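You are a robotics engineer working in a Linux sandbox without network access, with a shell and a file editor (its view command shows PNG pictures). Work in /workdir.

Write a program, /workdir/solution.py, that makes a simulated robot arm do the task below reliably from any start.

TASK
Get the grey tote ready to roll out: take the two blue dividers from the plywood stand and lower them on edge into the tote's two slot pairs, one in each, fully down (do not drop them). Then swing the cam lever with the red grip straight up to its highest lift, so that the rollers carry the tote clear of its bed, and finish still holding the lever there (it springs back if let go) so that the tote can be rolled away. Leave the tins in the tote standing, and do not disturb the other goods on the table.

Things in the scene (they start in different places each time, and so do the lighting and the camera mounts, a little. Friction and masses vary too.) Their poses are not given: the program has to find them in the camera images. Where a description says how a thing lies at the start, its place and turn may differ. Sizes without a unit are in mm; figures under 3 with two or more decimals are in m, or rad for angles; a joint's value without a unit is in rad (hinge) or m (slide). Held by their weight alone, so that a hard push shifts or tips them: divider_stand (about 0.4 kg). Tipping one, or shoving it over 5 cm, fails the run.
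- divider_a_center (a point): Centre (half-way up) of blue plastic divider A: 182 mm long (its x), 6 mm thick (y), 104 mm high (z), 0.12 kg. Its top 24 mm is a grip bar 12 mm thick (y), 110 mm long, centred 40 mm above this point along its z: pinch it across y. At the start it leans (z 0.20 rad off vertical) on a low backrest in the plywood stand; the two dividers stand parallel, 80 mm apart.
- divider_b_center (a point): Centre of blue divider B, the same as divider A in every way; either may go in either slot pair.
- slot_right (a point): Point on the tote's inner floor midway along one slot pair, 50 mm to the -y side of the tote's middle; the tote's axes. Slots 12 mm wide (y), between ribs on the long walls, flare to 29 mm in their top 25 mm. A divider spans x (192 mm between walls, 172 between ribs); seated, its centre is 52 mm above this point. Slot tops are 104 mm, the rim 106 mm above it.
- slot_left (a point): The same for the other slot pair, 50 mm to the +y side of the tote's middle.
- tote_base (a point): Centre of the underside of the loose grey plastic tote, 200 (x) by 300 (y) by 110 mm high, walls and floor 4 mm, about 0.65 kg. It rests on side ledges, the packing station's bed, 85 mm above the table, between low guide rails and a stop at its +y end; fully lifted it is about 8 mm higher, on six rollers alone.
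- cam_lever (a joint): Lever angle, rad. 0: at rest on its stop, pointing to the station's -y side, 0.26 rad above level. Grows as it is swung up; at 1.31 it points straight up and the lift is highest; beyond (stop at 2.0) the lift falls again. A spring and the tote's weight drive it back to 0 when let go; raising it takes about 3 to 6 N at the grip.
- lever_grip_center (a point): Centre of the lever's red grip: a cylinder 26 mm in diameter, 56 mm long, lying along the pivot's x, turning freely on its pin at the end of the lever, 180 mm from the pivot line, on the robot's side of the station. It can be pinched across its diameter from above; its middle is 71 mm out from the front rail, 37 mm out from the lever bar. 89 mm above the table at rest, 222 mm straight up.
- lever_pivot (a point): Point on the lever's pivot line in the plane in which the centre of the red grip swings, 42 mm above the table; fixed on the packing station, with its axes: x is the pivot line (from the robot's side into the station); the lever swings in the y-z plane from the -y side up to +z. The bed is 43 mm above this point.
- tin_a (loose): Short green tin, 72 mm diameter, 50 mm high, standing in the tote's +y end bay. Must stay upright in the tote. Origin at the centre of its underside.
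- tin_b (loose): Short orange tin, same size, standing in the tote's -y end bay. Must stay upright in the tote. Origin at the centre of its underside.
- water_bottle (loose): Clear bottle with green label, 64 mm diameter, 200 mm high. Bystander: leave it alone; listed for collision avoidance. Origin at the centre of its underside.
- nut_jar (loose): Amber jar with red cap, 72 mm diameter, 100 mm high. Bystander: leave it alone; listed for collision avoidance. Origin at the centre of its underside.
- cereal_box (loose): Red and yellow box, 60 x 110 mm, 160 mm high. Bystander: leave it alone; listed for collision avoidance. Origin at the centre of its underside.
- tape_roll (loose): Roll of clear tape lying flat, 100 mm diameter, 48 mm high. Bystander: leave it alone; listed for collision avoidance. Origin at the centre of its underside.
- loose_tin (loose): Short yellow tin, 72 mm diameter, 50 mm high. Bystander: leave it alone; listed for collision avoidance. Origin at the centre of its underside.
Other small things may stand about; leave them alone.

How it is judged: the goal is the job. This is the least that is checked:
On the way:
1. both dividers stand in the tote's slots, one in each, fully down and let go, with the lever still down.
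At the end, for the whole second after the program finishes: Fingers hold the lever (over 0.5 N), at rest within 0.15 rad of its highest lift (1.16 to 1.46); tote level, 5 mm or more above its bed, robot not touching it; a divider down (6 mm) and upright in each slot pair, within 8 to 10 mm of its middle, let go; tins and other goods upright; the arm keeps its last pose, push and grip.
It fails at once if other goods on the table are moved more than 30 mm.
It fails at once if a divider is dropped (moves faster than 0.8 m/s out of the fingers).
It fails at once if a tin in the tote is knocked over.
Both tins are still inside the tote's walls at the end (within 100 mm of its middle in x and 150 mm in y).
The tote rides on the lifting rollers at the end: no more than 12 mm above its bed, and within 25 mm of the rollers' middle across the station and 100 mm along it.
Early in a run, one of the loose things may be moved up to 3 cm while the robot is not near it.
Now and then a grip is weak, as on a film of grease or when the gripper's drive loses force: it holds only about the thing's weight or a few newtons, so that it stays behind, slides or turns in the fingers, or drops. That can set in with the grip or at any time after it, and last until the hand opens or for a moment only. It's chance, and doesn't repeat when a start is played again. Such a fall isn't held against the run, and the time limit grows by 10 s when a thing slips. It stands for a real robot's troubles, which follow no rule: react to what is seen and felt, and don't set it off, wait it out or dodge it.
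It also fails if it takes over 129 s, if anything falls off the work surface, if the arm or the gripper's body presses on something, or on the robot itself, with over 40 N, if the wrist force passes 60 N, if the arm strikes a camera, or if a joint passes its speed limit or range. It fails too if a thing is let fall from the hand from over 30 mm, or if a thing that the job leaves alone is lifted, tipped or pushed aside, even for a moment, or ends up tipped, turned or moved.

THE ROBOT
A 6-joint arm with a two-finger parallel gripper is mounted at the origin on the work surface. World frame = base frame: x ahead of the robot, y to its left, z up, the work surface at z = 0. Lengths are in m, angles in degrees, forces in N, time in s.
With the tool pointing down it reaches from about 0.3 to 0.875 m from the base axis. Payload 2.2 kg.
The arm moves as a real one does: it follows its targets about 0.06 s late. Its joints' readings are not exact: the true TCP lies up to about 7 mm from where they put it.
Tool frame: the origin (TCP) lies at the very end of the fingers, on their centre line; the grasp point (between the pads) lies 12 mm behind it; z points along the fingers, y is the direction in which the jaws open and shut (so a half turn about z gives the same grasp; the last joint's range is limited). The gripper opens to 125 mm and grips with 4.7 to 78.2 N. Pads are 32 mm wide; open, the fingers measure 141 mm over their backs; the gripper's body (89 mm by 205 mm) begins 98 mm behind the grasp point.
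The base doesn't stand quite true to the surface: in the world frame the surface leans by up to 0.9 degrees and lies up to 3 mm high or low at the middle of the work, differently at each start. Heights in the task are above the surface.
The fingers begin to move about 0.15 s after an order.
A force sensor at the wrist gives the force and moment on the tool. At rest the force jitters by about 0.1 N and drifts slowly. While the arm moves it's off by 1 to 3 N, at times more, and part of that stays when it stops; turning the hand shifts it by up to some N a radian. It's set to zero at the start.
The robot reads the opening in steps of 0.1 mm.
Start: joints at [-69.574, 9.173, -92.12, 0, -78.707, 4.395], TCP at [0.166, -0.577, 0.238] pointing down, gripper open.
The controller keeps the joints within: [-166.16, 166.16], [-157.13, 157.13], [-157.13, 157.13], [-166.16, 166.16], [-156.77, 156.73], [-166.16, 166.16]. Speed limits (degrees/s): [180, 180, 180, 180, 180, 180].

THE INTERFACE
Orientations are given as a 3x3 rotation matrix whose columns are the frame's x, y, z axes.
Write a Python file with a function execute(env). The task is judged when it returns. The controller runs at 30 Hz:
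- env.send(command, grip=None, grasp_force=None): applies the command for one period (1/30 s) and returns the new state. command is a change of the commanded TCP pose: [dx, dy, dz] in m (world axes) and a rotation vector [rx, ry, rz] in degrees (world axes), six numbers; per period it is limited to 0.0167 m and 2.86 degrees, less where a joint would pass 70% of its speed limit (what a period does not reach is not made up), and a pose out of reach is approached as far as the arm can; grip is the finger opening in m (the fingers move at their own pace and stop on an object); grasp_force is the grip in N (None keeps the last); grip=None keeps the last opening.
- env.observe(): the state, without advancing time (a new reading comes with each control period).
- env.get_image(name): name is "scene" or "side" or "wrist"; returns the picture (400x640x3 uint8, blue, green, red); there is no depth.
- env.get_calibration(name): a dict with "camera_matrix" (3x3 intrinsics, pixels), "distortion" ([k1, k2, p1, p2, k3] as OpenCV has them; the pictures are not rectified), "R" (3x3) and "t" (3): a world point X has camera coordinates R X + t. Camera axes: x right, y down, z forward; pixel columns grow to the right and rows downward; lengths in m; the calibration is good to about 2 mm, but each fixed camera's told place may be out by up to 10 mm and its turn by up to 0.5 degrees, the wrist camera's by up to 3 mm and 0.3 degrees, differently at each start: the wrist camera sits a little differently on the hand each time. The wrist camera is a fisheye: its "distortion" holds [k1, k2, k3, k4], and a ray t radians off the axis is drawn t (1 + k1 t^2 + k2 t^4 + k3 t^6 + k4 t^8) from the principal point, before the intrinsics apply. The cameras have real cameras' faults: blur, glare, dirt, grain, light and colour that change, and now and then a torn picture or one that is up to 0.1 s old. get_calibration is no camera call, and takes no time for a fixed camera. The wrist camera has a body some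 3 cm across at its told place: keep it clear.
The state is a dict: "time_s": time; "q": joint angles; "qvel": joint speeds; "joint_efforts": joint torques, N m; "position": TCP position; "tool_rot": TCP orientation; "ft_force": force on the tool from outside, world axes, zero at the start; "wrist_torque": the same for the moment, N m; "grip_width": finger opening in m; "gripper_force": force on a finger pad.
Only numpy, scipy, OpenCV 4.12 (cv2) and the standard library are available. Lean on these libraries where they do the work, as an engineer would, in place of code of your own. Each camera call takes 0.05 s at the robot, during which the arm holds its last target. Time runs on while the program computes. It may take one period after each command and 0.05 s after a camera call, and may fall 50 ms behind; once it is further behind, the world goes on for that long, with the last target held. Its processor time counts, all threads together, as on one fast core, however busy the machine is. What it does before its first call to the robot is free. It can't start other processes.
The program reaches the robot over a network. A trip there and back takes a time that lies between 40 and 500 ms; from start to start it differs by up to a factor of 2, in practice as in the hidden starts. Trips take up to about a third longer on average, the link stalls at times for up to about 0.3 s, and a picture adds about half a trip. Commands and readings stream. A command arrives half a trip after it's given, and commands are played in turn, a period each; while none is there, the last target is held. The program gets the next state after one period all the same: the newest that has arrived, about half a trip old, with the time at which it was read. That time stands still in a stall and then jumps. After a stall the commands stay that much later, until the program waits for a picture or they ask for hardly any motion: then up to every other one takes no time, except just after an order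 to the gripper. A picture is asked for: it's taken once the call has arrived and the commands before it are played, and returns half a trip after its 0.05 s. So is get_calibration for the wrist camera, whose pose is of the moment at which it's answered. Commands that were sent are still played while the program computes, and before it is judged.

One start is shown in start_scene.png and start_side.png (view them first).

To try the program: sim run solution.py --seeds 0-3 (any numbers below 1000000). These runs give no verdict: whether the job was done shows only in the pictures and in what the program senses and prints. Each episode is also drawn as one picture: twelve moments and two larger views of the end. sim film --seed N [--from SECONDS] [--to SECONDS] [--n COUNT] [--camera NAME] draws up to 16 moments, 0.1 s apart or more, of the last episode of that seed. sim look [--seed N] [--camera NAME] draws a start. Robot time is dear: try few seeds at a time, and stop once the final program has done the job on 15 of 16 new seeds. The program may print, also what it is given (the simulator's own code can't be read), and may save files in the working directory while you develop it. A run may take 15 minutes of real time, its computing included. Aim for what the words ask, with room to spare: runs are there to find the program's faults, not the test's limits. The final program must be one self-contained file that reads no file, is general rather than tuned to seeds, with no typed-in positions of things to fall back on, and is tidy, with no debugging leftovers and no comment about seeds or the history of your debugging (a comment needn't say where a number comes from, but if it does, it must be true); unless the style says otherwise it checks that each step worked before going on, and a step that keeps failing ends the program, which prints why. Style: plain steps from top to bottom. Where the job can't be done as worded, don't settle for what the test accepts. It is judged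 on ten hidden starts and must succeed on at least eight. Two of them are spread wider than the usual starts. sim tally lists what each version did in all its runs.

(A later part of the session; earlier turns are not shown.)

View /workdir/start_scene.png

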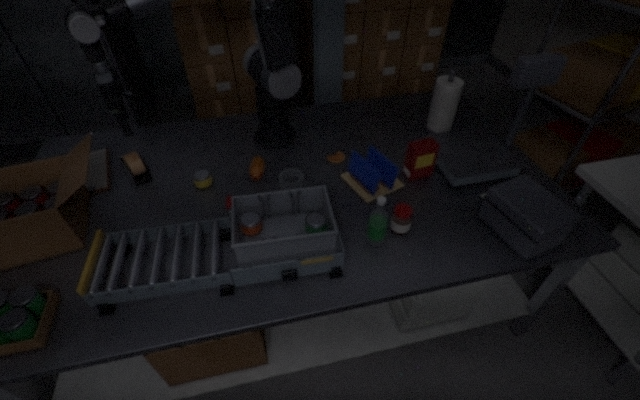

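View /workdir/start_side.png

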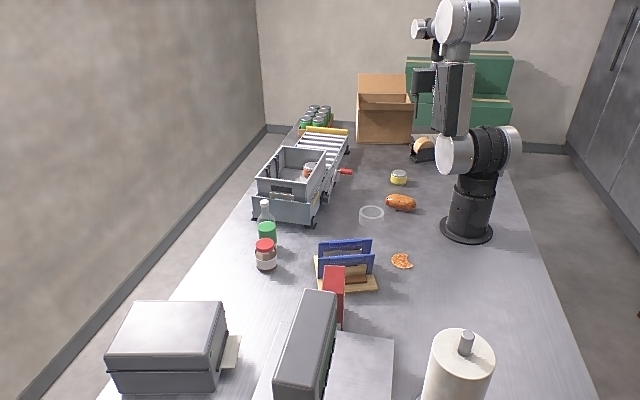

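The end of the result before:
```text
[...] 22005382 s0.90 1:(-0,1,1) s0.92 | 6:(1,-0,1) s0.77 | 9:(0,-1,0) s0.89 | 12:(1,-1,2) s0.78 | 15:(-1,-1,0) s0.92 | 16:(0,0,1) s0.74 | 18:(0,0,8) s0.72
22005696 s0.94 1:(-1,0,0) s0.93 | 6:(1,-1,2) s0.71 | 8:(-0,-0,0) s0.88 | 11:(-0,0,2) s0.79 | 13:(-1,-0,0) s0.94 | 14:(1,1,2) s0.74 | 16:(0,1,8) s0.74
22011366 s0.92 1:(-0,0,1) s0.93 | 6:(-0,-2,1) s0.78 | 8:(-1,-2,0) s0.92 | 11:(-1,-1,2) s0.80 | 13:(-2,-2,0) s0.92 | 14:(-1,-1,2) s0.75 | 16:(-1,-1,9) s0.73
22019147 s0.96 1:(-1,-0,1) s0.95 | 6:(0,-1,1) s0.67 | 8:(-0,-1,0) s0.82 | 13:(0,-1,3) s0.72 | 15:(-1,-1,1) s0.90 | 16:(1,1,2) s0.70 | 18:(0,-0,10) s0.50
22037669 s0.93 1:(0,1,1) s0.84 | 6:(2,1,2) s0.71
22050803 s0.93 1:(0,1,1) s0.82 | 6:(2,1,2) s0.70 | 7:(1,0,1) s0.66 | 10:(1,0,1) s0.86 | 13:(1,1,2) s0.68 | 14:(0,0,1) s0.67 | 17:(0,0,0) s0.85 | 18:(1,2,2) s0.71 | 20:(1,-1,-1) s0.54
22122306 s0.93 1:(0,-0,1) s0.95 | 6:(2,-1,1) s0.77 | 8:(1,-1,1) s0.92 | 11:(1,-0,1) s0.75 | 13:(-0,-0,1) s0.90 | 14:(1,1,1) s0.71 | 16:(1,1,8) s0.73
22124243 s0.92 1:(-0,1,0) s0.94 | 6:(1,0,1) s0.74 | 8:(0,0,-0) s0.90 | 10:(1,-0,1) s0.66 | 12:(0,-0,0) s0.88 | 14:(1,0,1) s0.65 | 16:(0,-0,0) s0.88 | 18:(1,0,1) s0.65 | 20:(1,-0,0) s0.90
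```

```bash
cd /workdir; awk 'length>120{print FNR}' solution.py; python3 -m pyflakes solution.py; sim run solution.py --seeds 102,200-207 | grep -v printed:
```

```text
seed 102: ran (69.48 s, 1.6 s of it while the program computed)
  peaks (forces smoothed over 0.04 s; joint_speed as a share of its limit): {'wrist_N': 16.62, 'joint_speed': 0.3}
    Done: both dividers are seated, the lever is held up and the tote rose 6.9 mm.
seed 200: ran (69.83 s, 1.49 s of it while the program computed)
  peaks (forces smoothed over 0.04 s; joint_speed as a share of its limit): {'wrist_N': 16.27, 'joint_speed': 0.3}
    Done: both dividers are seated, the lever is held up and the tote rose 6.4 mm.
seed 201: ran (74.67 s, 1.61 s of it while the program computed)
  peaks (forces smoothed over 0.04 s; joint_speed as a share of its limit): {'wrist_N': 18.31, 'joint_speed': 0.31}
    Done: both dividers are seated, the lever is held up and the tote rose 7.1 mm.
seed 202: ran (69.02 s, 1.68 s of it while the program computed)
  peaks (forces smoothed over 0.04 s; joint_speed as a share of its limit): {'wrist_N': 14.46, 'joint_speed': 0.29}
    Done: both dividers are seated, the lever is held up and the tote rose 6.3 mm.
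seed 203: ran (68.81 s, 1.45 s of it while the program computed)
  peaks (forces smoothed over 0.04 s; joint_speed as a share of its limit): {'wrist_N': 17.97, 'joint_speed': 0.29}
    Done: both dividers are seated, the lever is held up and the tote rose 8.1 mm.
seed 204: ran (80.62 s, 1.59 s of it while the program computed)
  peaks (forces smoothed over 0.04 s; joint_speed as a share of its limit): {'wrist_N': 18.79, 'joint_speed': 0.31}
    The hold on the divider failed; gripping it anew.
    Done: both dividers are seated, the lever is held up and the tote rose 6.9 mm.
seed 205: ran (78.38 s, 1.76 s of it while the program computed)
  peaks (forces smoothed over 0.04 s; joint_speed as a share of its limit): {'wrist_N': 20.15, 'joint_speed': 0.29}
    The divider caught on its way down; raising it to measure again.
    Done: both dividers are seated, the lever is held up and the tote rose 5.1 mm.
seed 206: ran (69.38 s, 1.62 s of it while the program computed)
  peaks (forces smoothed over 0.04 s; joint_speed as a share of its limit): {'wrist_N': 19.07, 'joint_speed': 0.29}
    Done: both dividers are seated, the lever is held up and the tote rose 7.0 mm.
seed 207: ran (71.81 s, 1.52 s of it while the program computed)
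  peaks (forces smoothed over 0.04 s; joint_speed as a share of its limit): {'wrist_N': 19.47, 'joint_speed': 0.29}
    Done: both dividers are seated, the lever is held up and the tote rose 6.8 mm.
seed 102 drawn, picture: /workdir/pics/film_45_102.png
seed 200 drawn, picture: /workdir/pics/film_45_200.png
seed 201 drawn, picture: /workdir/pics/film_45_201.png
seed 202 drawn, picture: /workdir/pics/film_45_202.png
seed 203 drawn, picture: /workdir/pics/film_45_203.png
seed 204 drawn, picture: /workdir/pics/film_45_204.png
seed 205 drawn, picture: /workdir/pics/film_45_205.png
seed 206 drawn, picture: /workdir/pics/film_45_206.png
seed 207 drawn, picture: /workdir/pics/film_45_207.png
9 run
```

```bash
cd /workdir; sim run solution.py --seeds 208-215 | grep -v printed:; python3 -c "
import cv2,glob,numpy as np
for k,r in enumerate((range(200,208),range(208,216))):
  ims=[]
  for s in r:
    im=cv2.imread(sorted(glob.glob(f'pics/film_*_{s}.png'))[-1])[675:];im=cv2.resize(im,None,fx=.8,fy=.8);cv2.putText(im,str(s),(10,340),0,1,(0,255,255),2);ims.append(im)
  cv2.imwrite(f'e{k}.png',np.vstack([np.hstack(ims[i:i+2]) for i in range(0,8,2)]))"
```

View /workdir/e0.png

View /workdir/e1.png

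```text
seed 208: ran (68.98 s, 1.72 s of it while the program computed)
  peaks (forces smoothed over 0.04 s; joint_speed as a share of its limit): {'wrist_N': 16.71, 'joint_speed': 0.29}
    Done: both dividers are seated, the lever is held up and the tote rose 7.7 mm.
seed 209: ran (70.58 s, 1.67 s of it while the program computed)
  peaks (forces smoothed over 0.04 s; joint_speed as a share of its limit): {'wrist_N': 18.13, 'joint_speed': 0.31}
    Done: both dividers are seated, the lever is held up and the tote rose 6.7 mm.
seed 210: ran (73.08 s, 1.65 s of it while the program computed)
  peaks (forces smoothed over 0.04 s; joint_speed as a share of its limit): {'wrist_N': 24.53, 'joint_speed': 0.31}
    Done: both dividers are seated, the lever is held up and the tote rose 7.0 mm.
seed 211: ran (69.1 s, 1.6 s of it while the program computed)
  peaks (forces smoothed over 0.04 s; joint_speed as a share of its limit): {'wrist_N': 17.66, 'joint_speed': 0.29}
    Done: both dividers are seated, the lever is held up and the tote rose 8.3 mm.
seed 212: ran (77.21 s, 1.46 s of it while the program computed)
  peaks (forces smoothed over 0.04 s; joint_speed as a share of its limit): {'wrist_N': 15.72, 'joint_speed': 0.29}
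    The hold on the divider failed; gripping it anew.
    Done: both dividers are seated, the lever is held up and the tote rose 6.2 mm.
seed 213: ran (69.03 s, 1.54 s of it while the program computed)
  peaks (forces smoothed over 0.04 s; joint_speed as a share of its limit): {'wrist_N': 15.38, 'joint_speed': 0.29}
    Done: both dividers are seated, the lever is held up and the tote rose 6.8 mm.
seed 214: ran (70.83 s, 1.46 s of it while the program computed)
  peaks (forces smoothed over 0.04 s; joint_speed as a share of its limit): {'wrist_N': 19.0, 'joint_speed': 0.3}
    Done: both dividers are seated, the lever is held up and the tote rose 6.6 mm.
seed 215: ran (75.73 s, 1.51 s of it while the program computed)
  peaks (forces smoothed over 0.04 s; joint_speed as a share of its limit): {'wrist_N': 8.22, 'joint_speed': 0.29}
    Stopped: the lever is held up, but the tote rose only 4.7 mm.
seed 208 drawn, picture: /workdir/pics/film_53_208.png
seed 209 drawn, picture: /workdir/pics/film_53_209.png
seed 210 drawn, picture: /workdir/pics/film_53_210.png
seed 211 drawn, picture: /workdir/pics/film_53_211.png
seed 212 drawn, picture: /workdir/pics/film_53_212.png
seed 213 drawn, picture: /workdir/pics/film_53_213.png
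seed 214 drawn, picture: /workdir/pics/film_53_214.png
seed 215 drawn, picture: /workdir/pics/film_53_215.png
8 run
```

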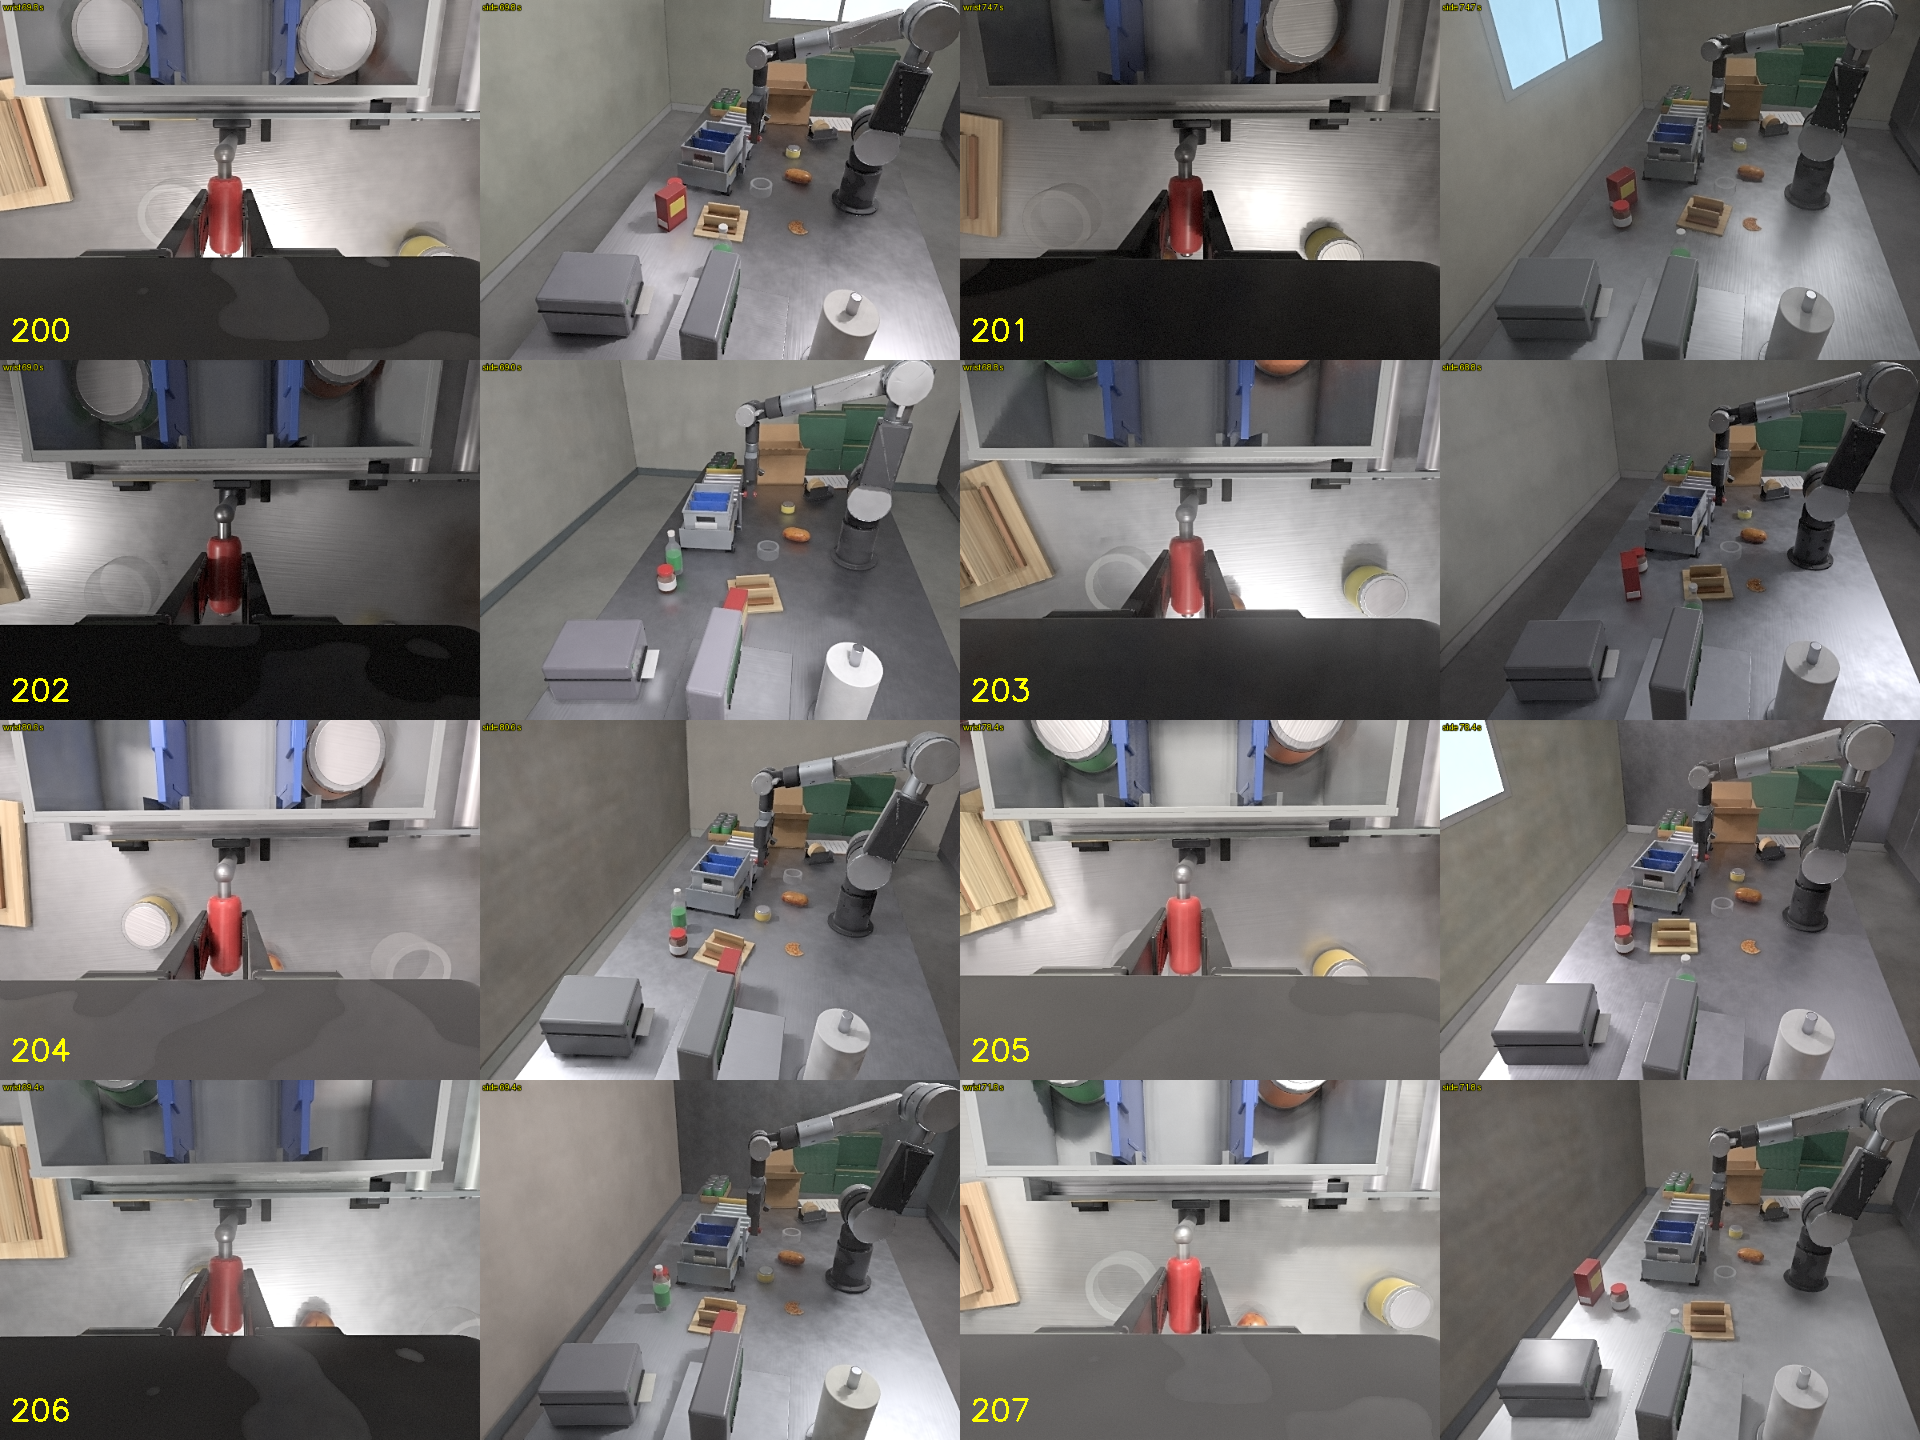

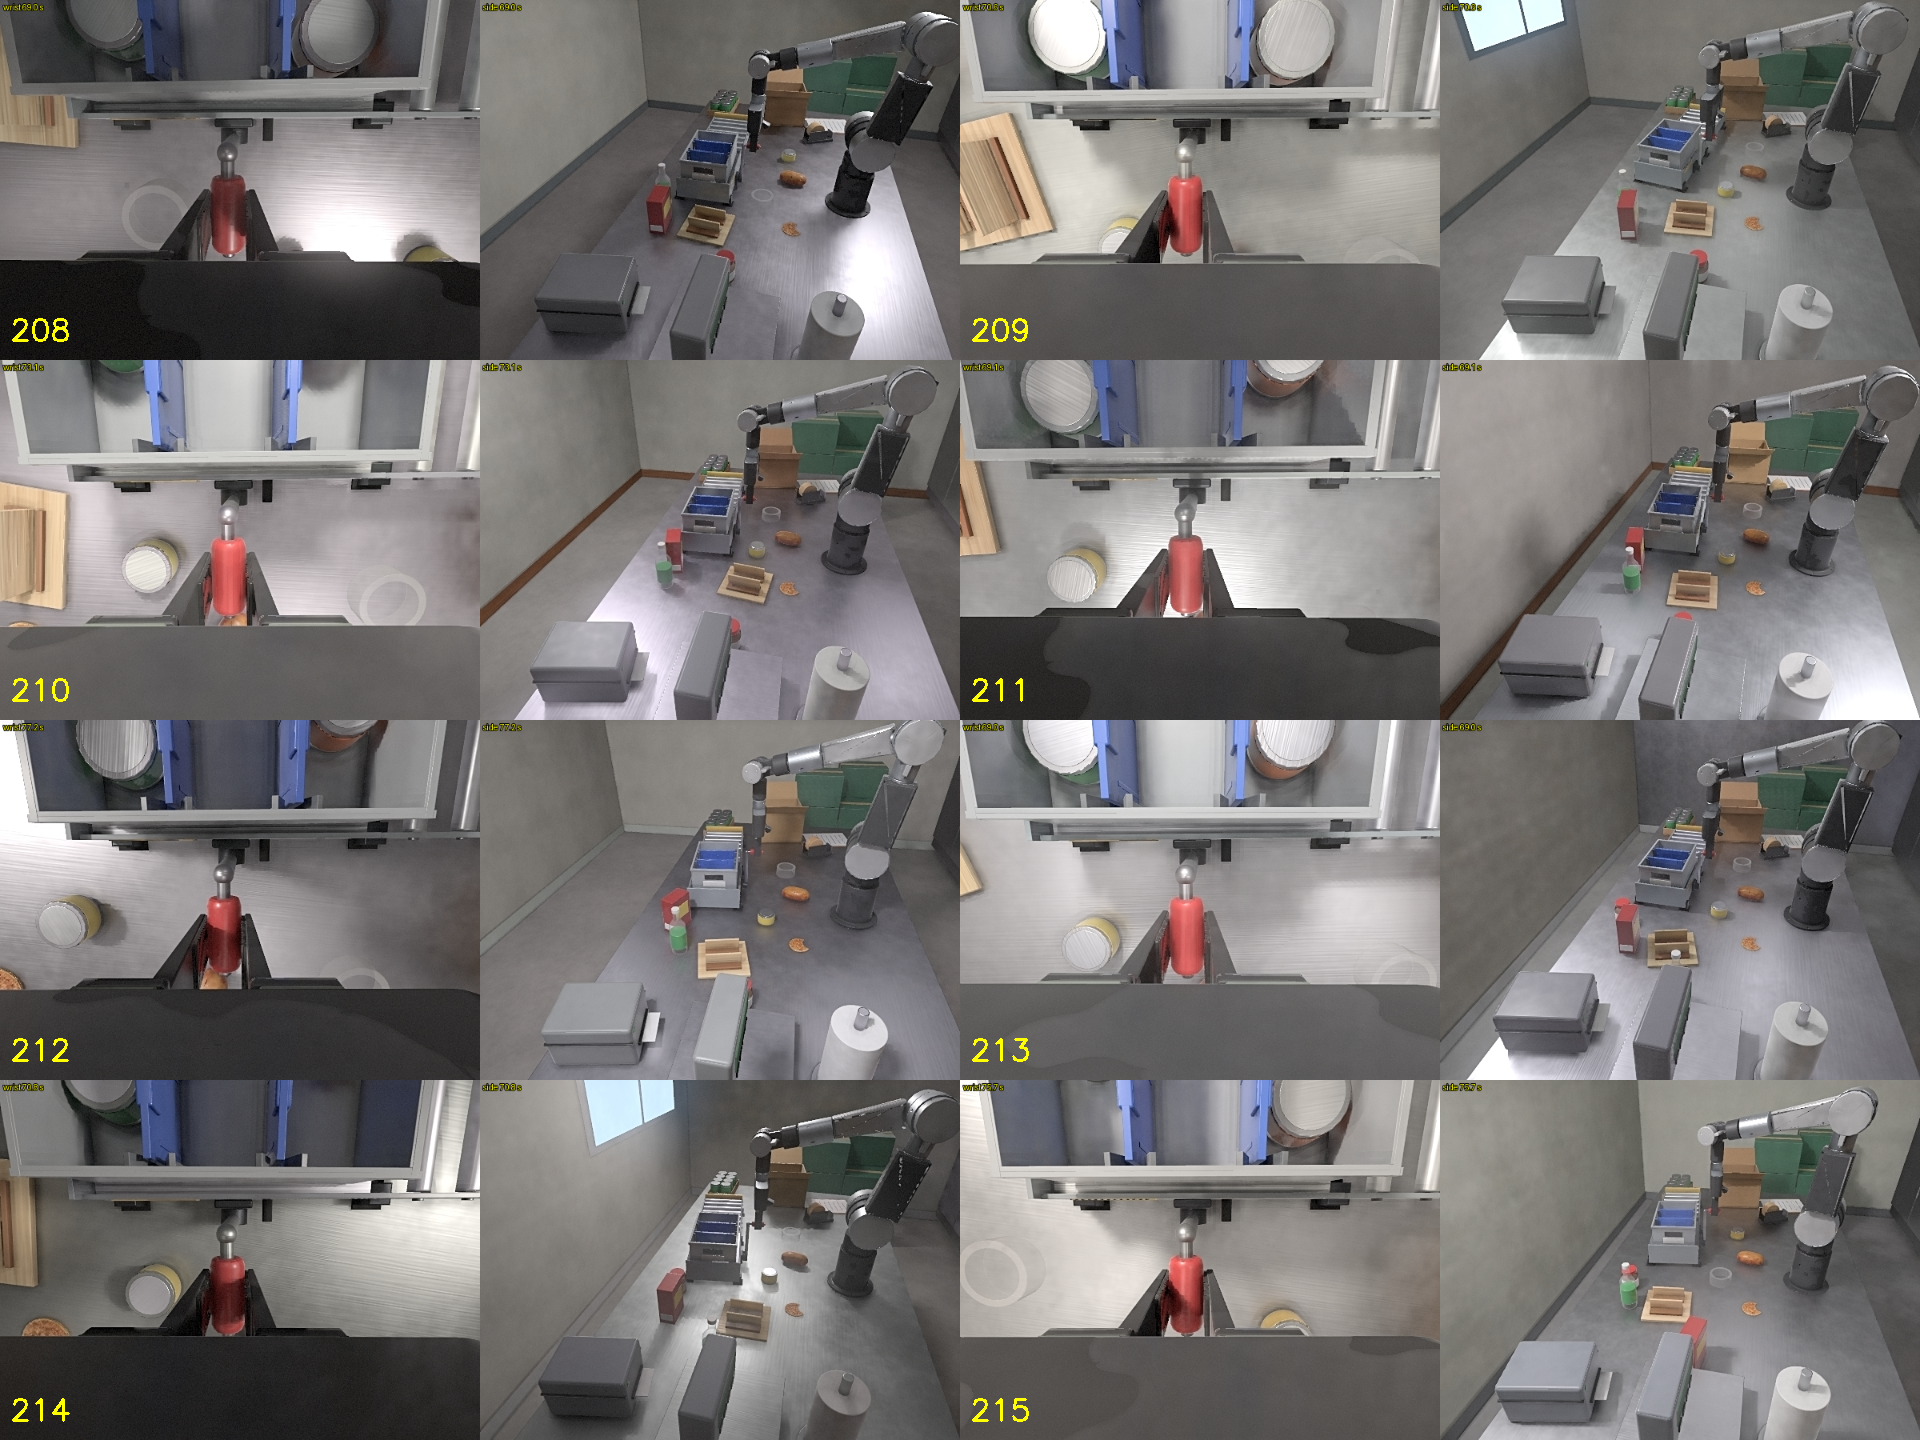

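```bash
cd /workdir; sim film --seed 215 --from 28 --to 35.5 --n 16 --camera wrist; sim tally solution.py | tail -30
```

```text
picture: /workdir/pics/part_0_215.png
version 1, probe.py: 1 runs, on seeds 0; peak wrist force 4 N, highest fall 0 mm, largest shift of a thing to be left alone 0 mm
version 2, probe.py: 5 runs, on seeds 3-7; peak wrist force 8 N, highest fall 0 mm, largest shift of a thing to be left alone 0 mm
version 3, dev.py: 1 runs, on seeds 0; peak wrist force 28 N, highest fall 3 mm, largest shift of a thing to be left alone 10 mm
version 4, dev.py: 1 runs, on seeds 0; peak wrist force 25 N, highest fall 0 mm, largest shift of a thing to be left alone 1 mm
version 5, dev.py: 4 runs, on seeds 3-6; peak wrist force 16 N, highest fall 0 mm, largest shift of a thing to be left alone 1 mm
version 6, dev.py: 6 runs, on seeds 10-15; peak wrist force 22 N, highest fall 13 mm, largest shift of a thing to be left alone 5 mm
version 7, dev.py: 6 runs, on seeds 11,16-20; peak wrist force 19 N, highest fall 0 mm, largest shift of a thing to be left alone 2 mm
version 8, dev.py: 1 runs, on seeds 18; peak wrist force 7 N, highest fall 0 mm, largest shift of a thing to be left alone 0 mm
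version 9, dev.py: 1 runs, on seeds 18; peak wrist force 18 N, highest fall 0 mm, largest shift of a thing to be left alone 1 mm
version 10, solution.py: 8 runs, on seeds 100-107; peak wrist force 20 N, highest fall 0 mm, largest shift of a thing to be left alone 2 mm
version 11, dev.py: 2 runs, on seeds 101-102; peak wrist force 21 N, highest fall 0 mm, largest shift of a thing to be left alone 0 mm
version 12, solution.py as it stands: 17 runs, on seeds 102,200-215; peak wrist force 24 N, highest fall 0 mm, largest shift of a thing to be left alone 4 mm
```

View /workdir/pics/part_0_215.png

```bash
cd /workdir; sim tally | tail -5; grep -n -i -E "seed|debug|pickle|open\(" solution.py; wc -l solution.py
```

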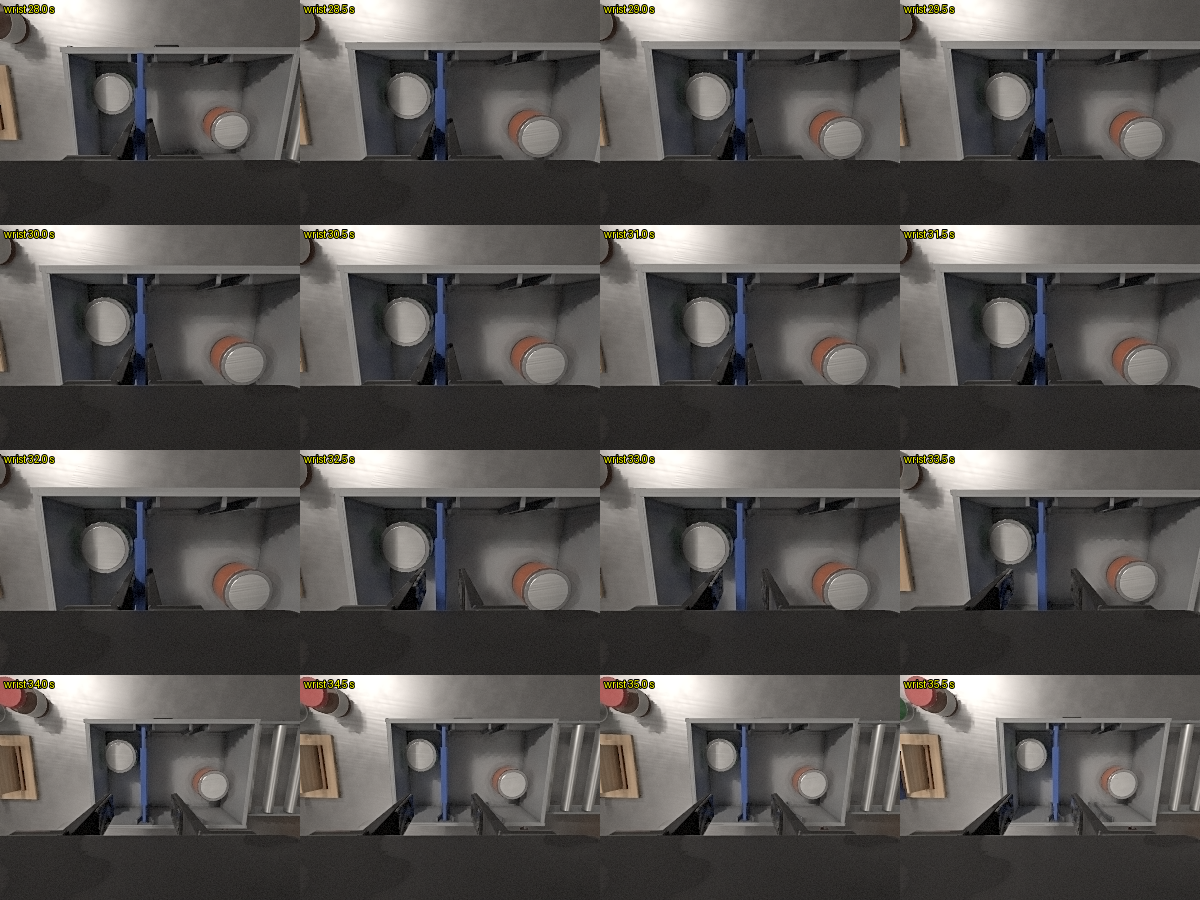

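```text
version 8, dev.py: 1 runs, on seeds 18; peak wrist force 7 N, highest fall 0 mm, largest shift of a thing to be left alone 0 mm
version 9, dev.py: 1 runs, on seeds 18; peak wrist force 18 N, highest fall 0 mm, largest shift of a thing to be left alone 1 mm
version 10, solution.py: 8 runs, on seeds 100-107; peak wrist force 20 N, highest fall 0 mm, largest shift of a thing to be left alone 2 mm
version 11, dev.py: 2 runs, on seeds 101-102; peak wrist force 21 N, highest fall 0 mm, largest shift of a thing to be left alone 0 mm
version 12, solution.py as it stands: 17 runs, on seeds 102,200-215; peak wrist force 24 N, highest fall 0 mm, largest shift of a thing to be left alone 4 mm
830 solution.py
```

```bash
cd /workdir; cat > df.py <<'E'
import subprocess,cv2,numpy as np
out=[]
for s in range(200,216):
    r=subprocess.run(f'sim film --seed {s} --from 11 --to 67 --n 2 --camera scene',shell=True,capture_output=True,text=True).stdout
    im=cv2.imread(r.split()[-1]);h,w=im.shape[:2]
    if s==200: print(im.shape);cv2.imwrite('v3.png',im)
    out.append(im)
import pickle;pickle.dump(out,open('d/films.pk','wb'))
E
python3 df.py
```

View /workdir/v3.png

```text
(450, 1200, 3)
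```

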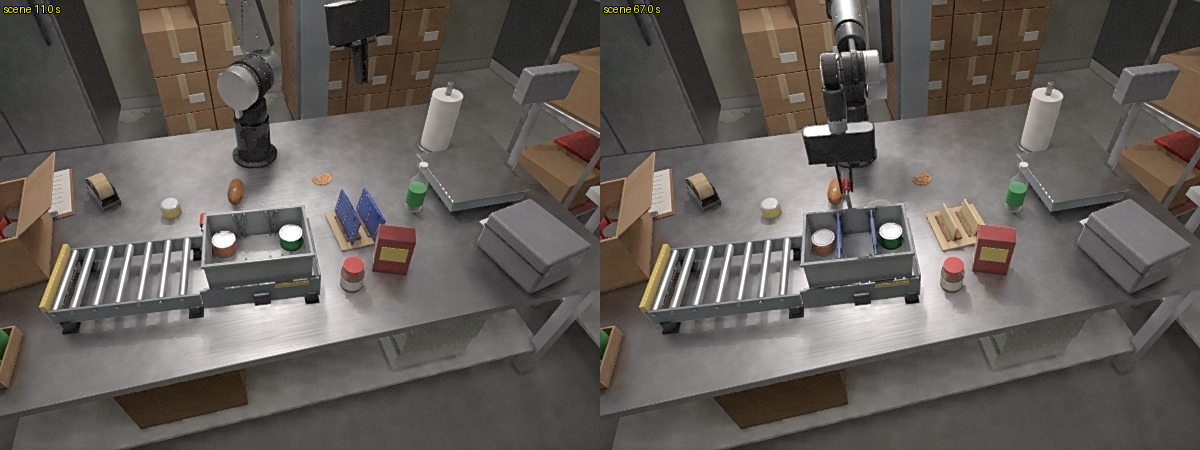

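```bash
cd /workdir; python3 -c "
import pickle,cv2,numpy as np
o=pickle.load(open('d/films.pk','rb'));ims=[]
for s,im in zip(range(200,216),o):
  a,b=im[:,:600],im[:,600:];d=cv2.absdiff(a,b).max(2);v=(b*.5).astype(np.uint8);v[...,2]=np.maximum(v[...,2],np.clip((d.astype(int)-10)*8,0,255));v[...,1]=np.maximum(v[...,1],np.clip((d.astype(int)-10)*8,0,255))
  v=cv2.resize(v[130:320,270:470],None,fx=2.3,fy=2.3);cv2.putText(v,str(s),(5,25),0,.8,(255,255,255),2);ims.append(v)
cv2.imwrite('v.png',np.vstack([np.hstack(ims[i:i+4]) for i in range(0,16,4)]))"
```

View /workdir/v.png

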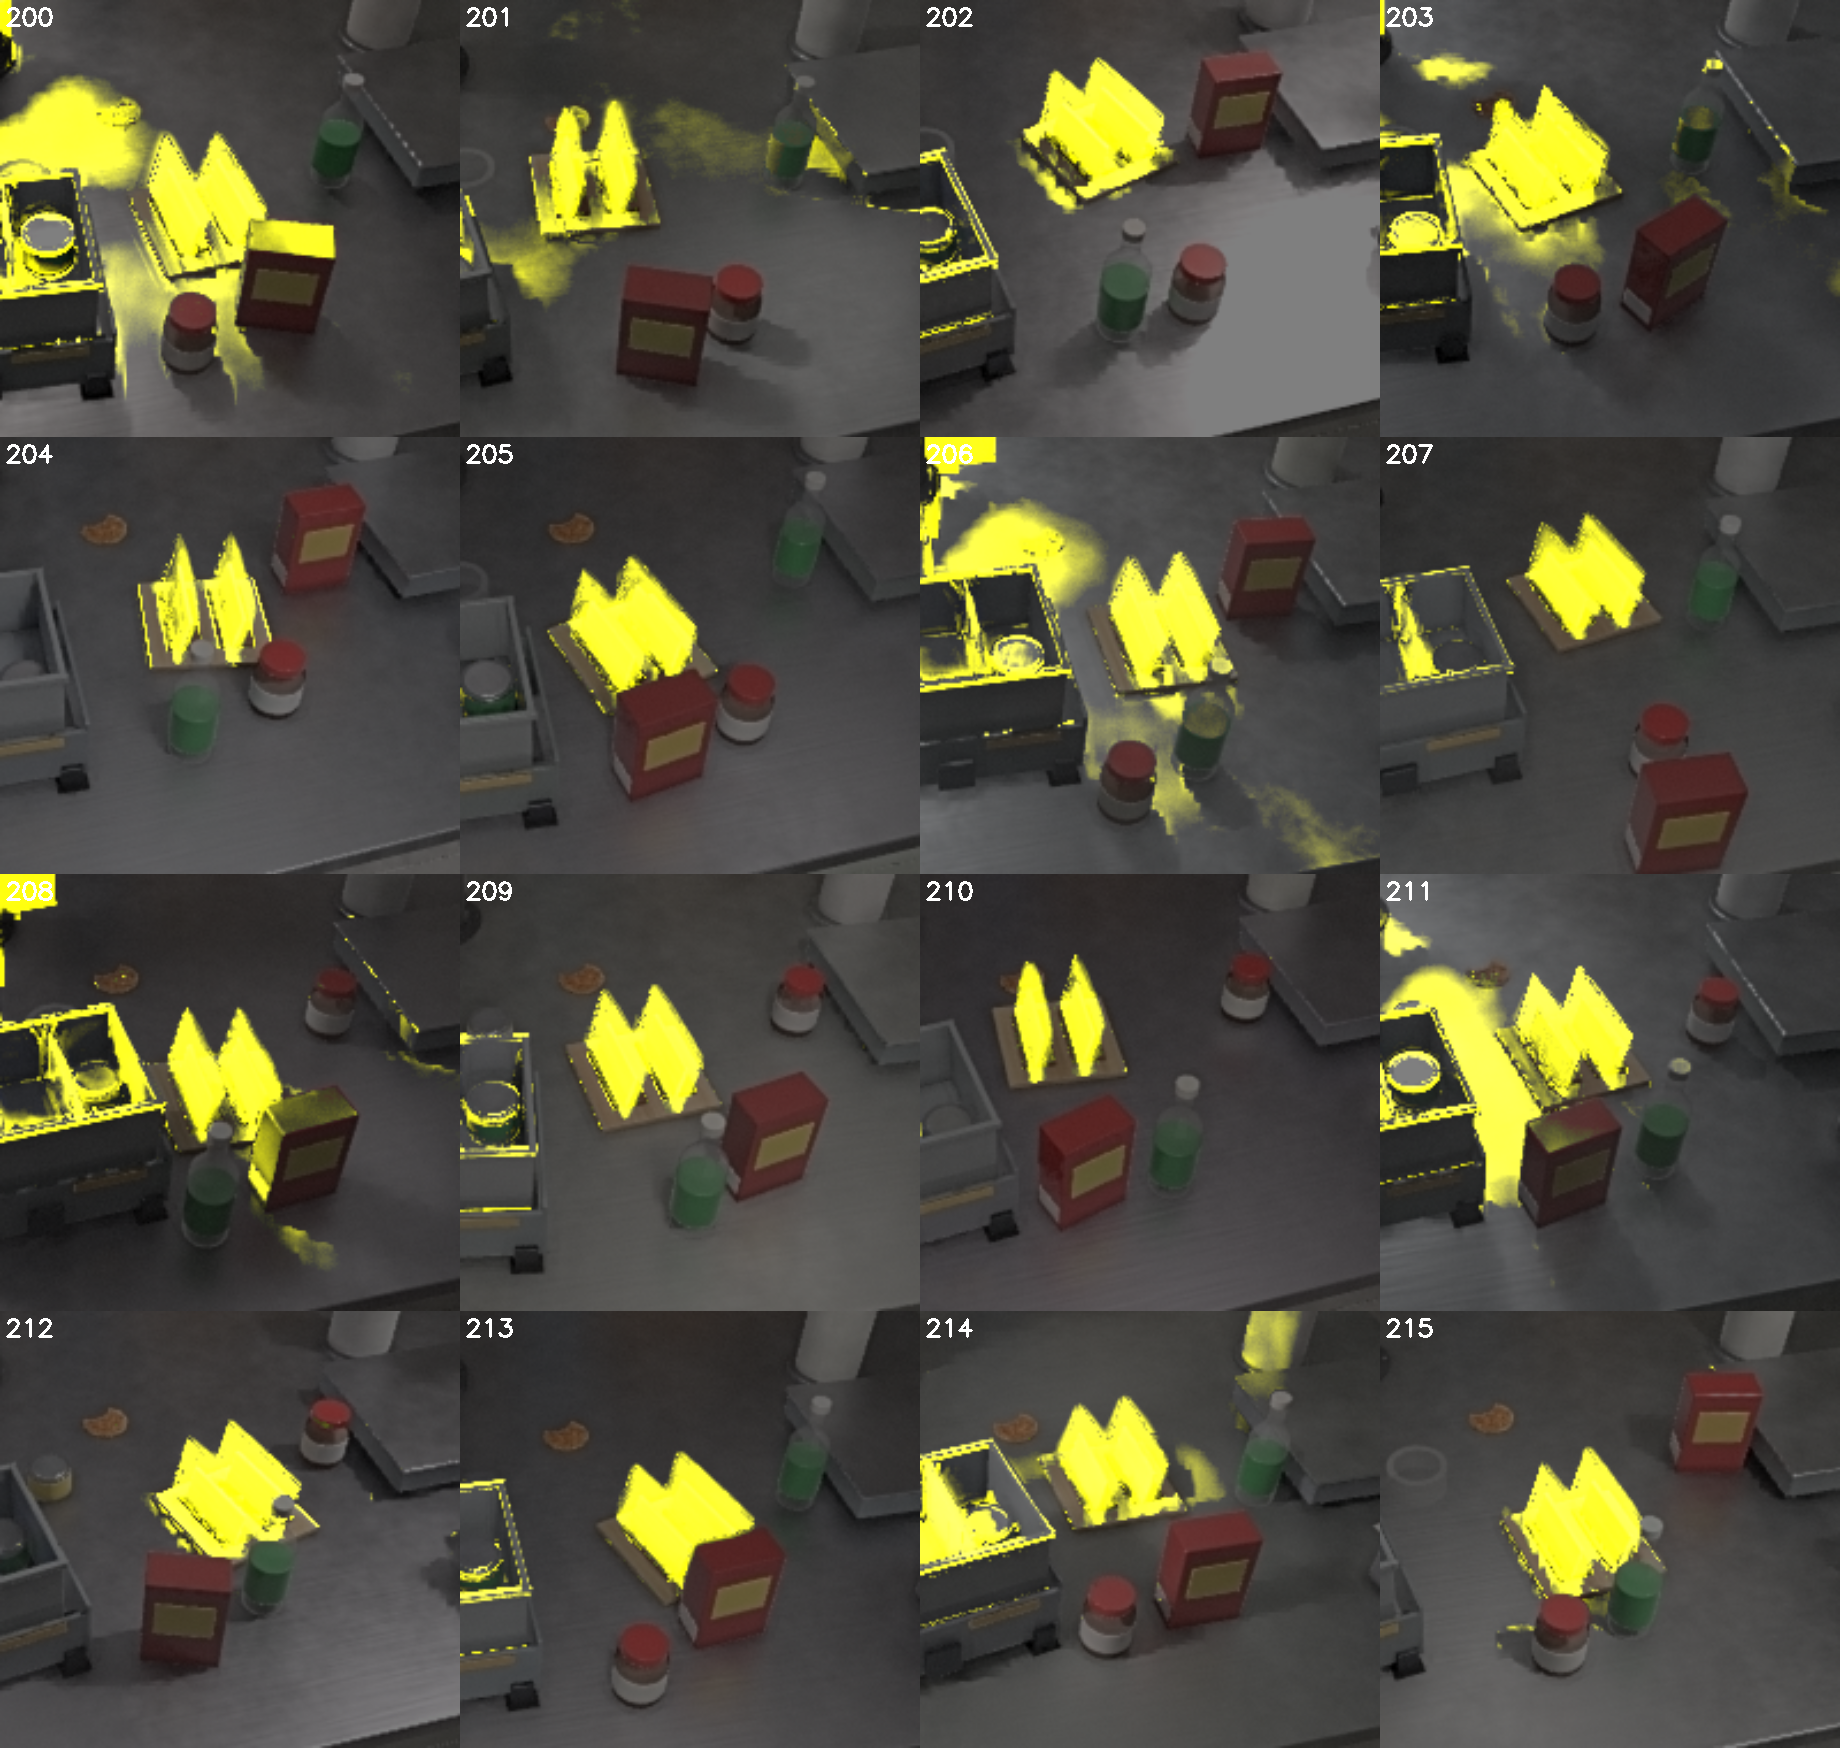

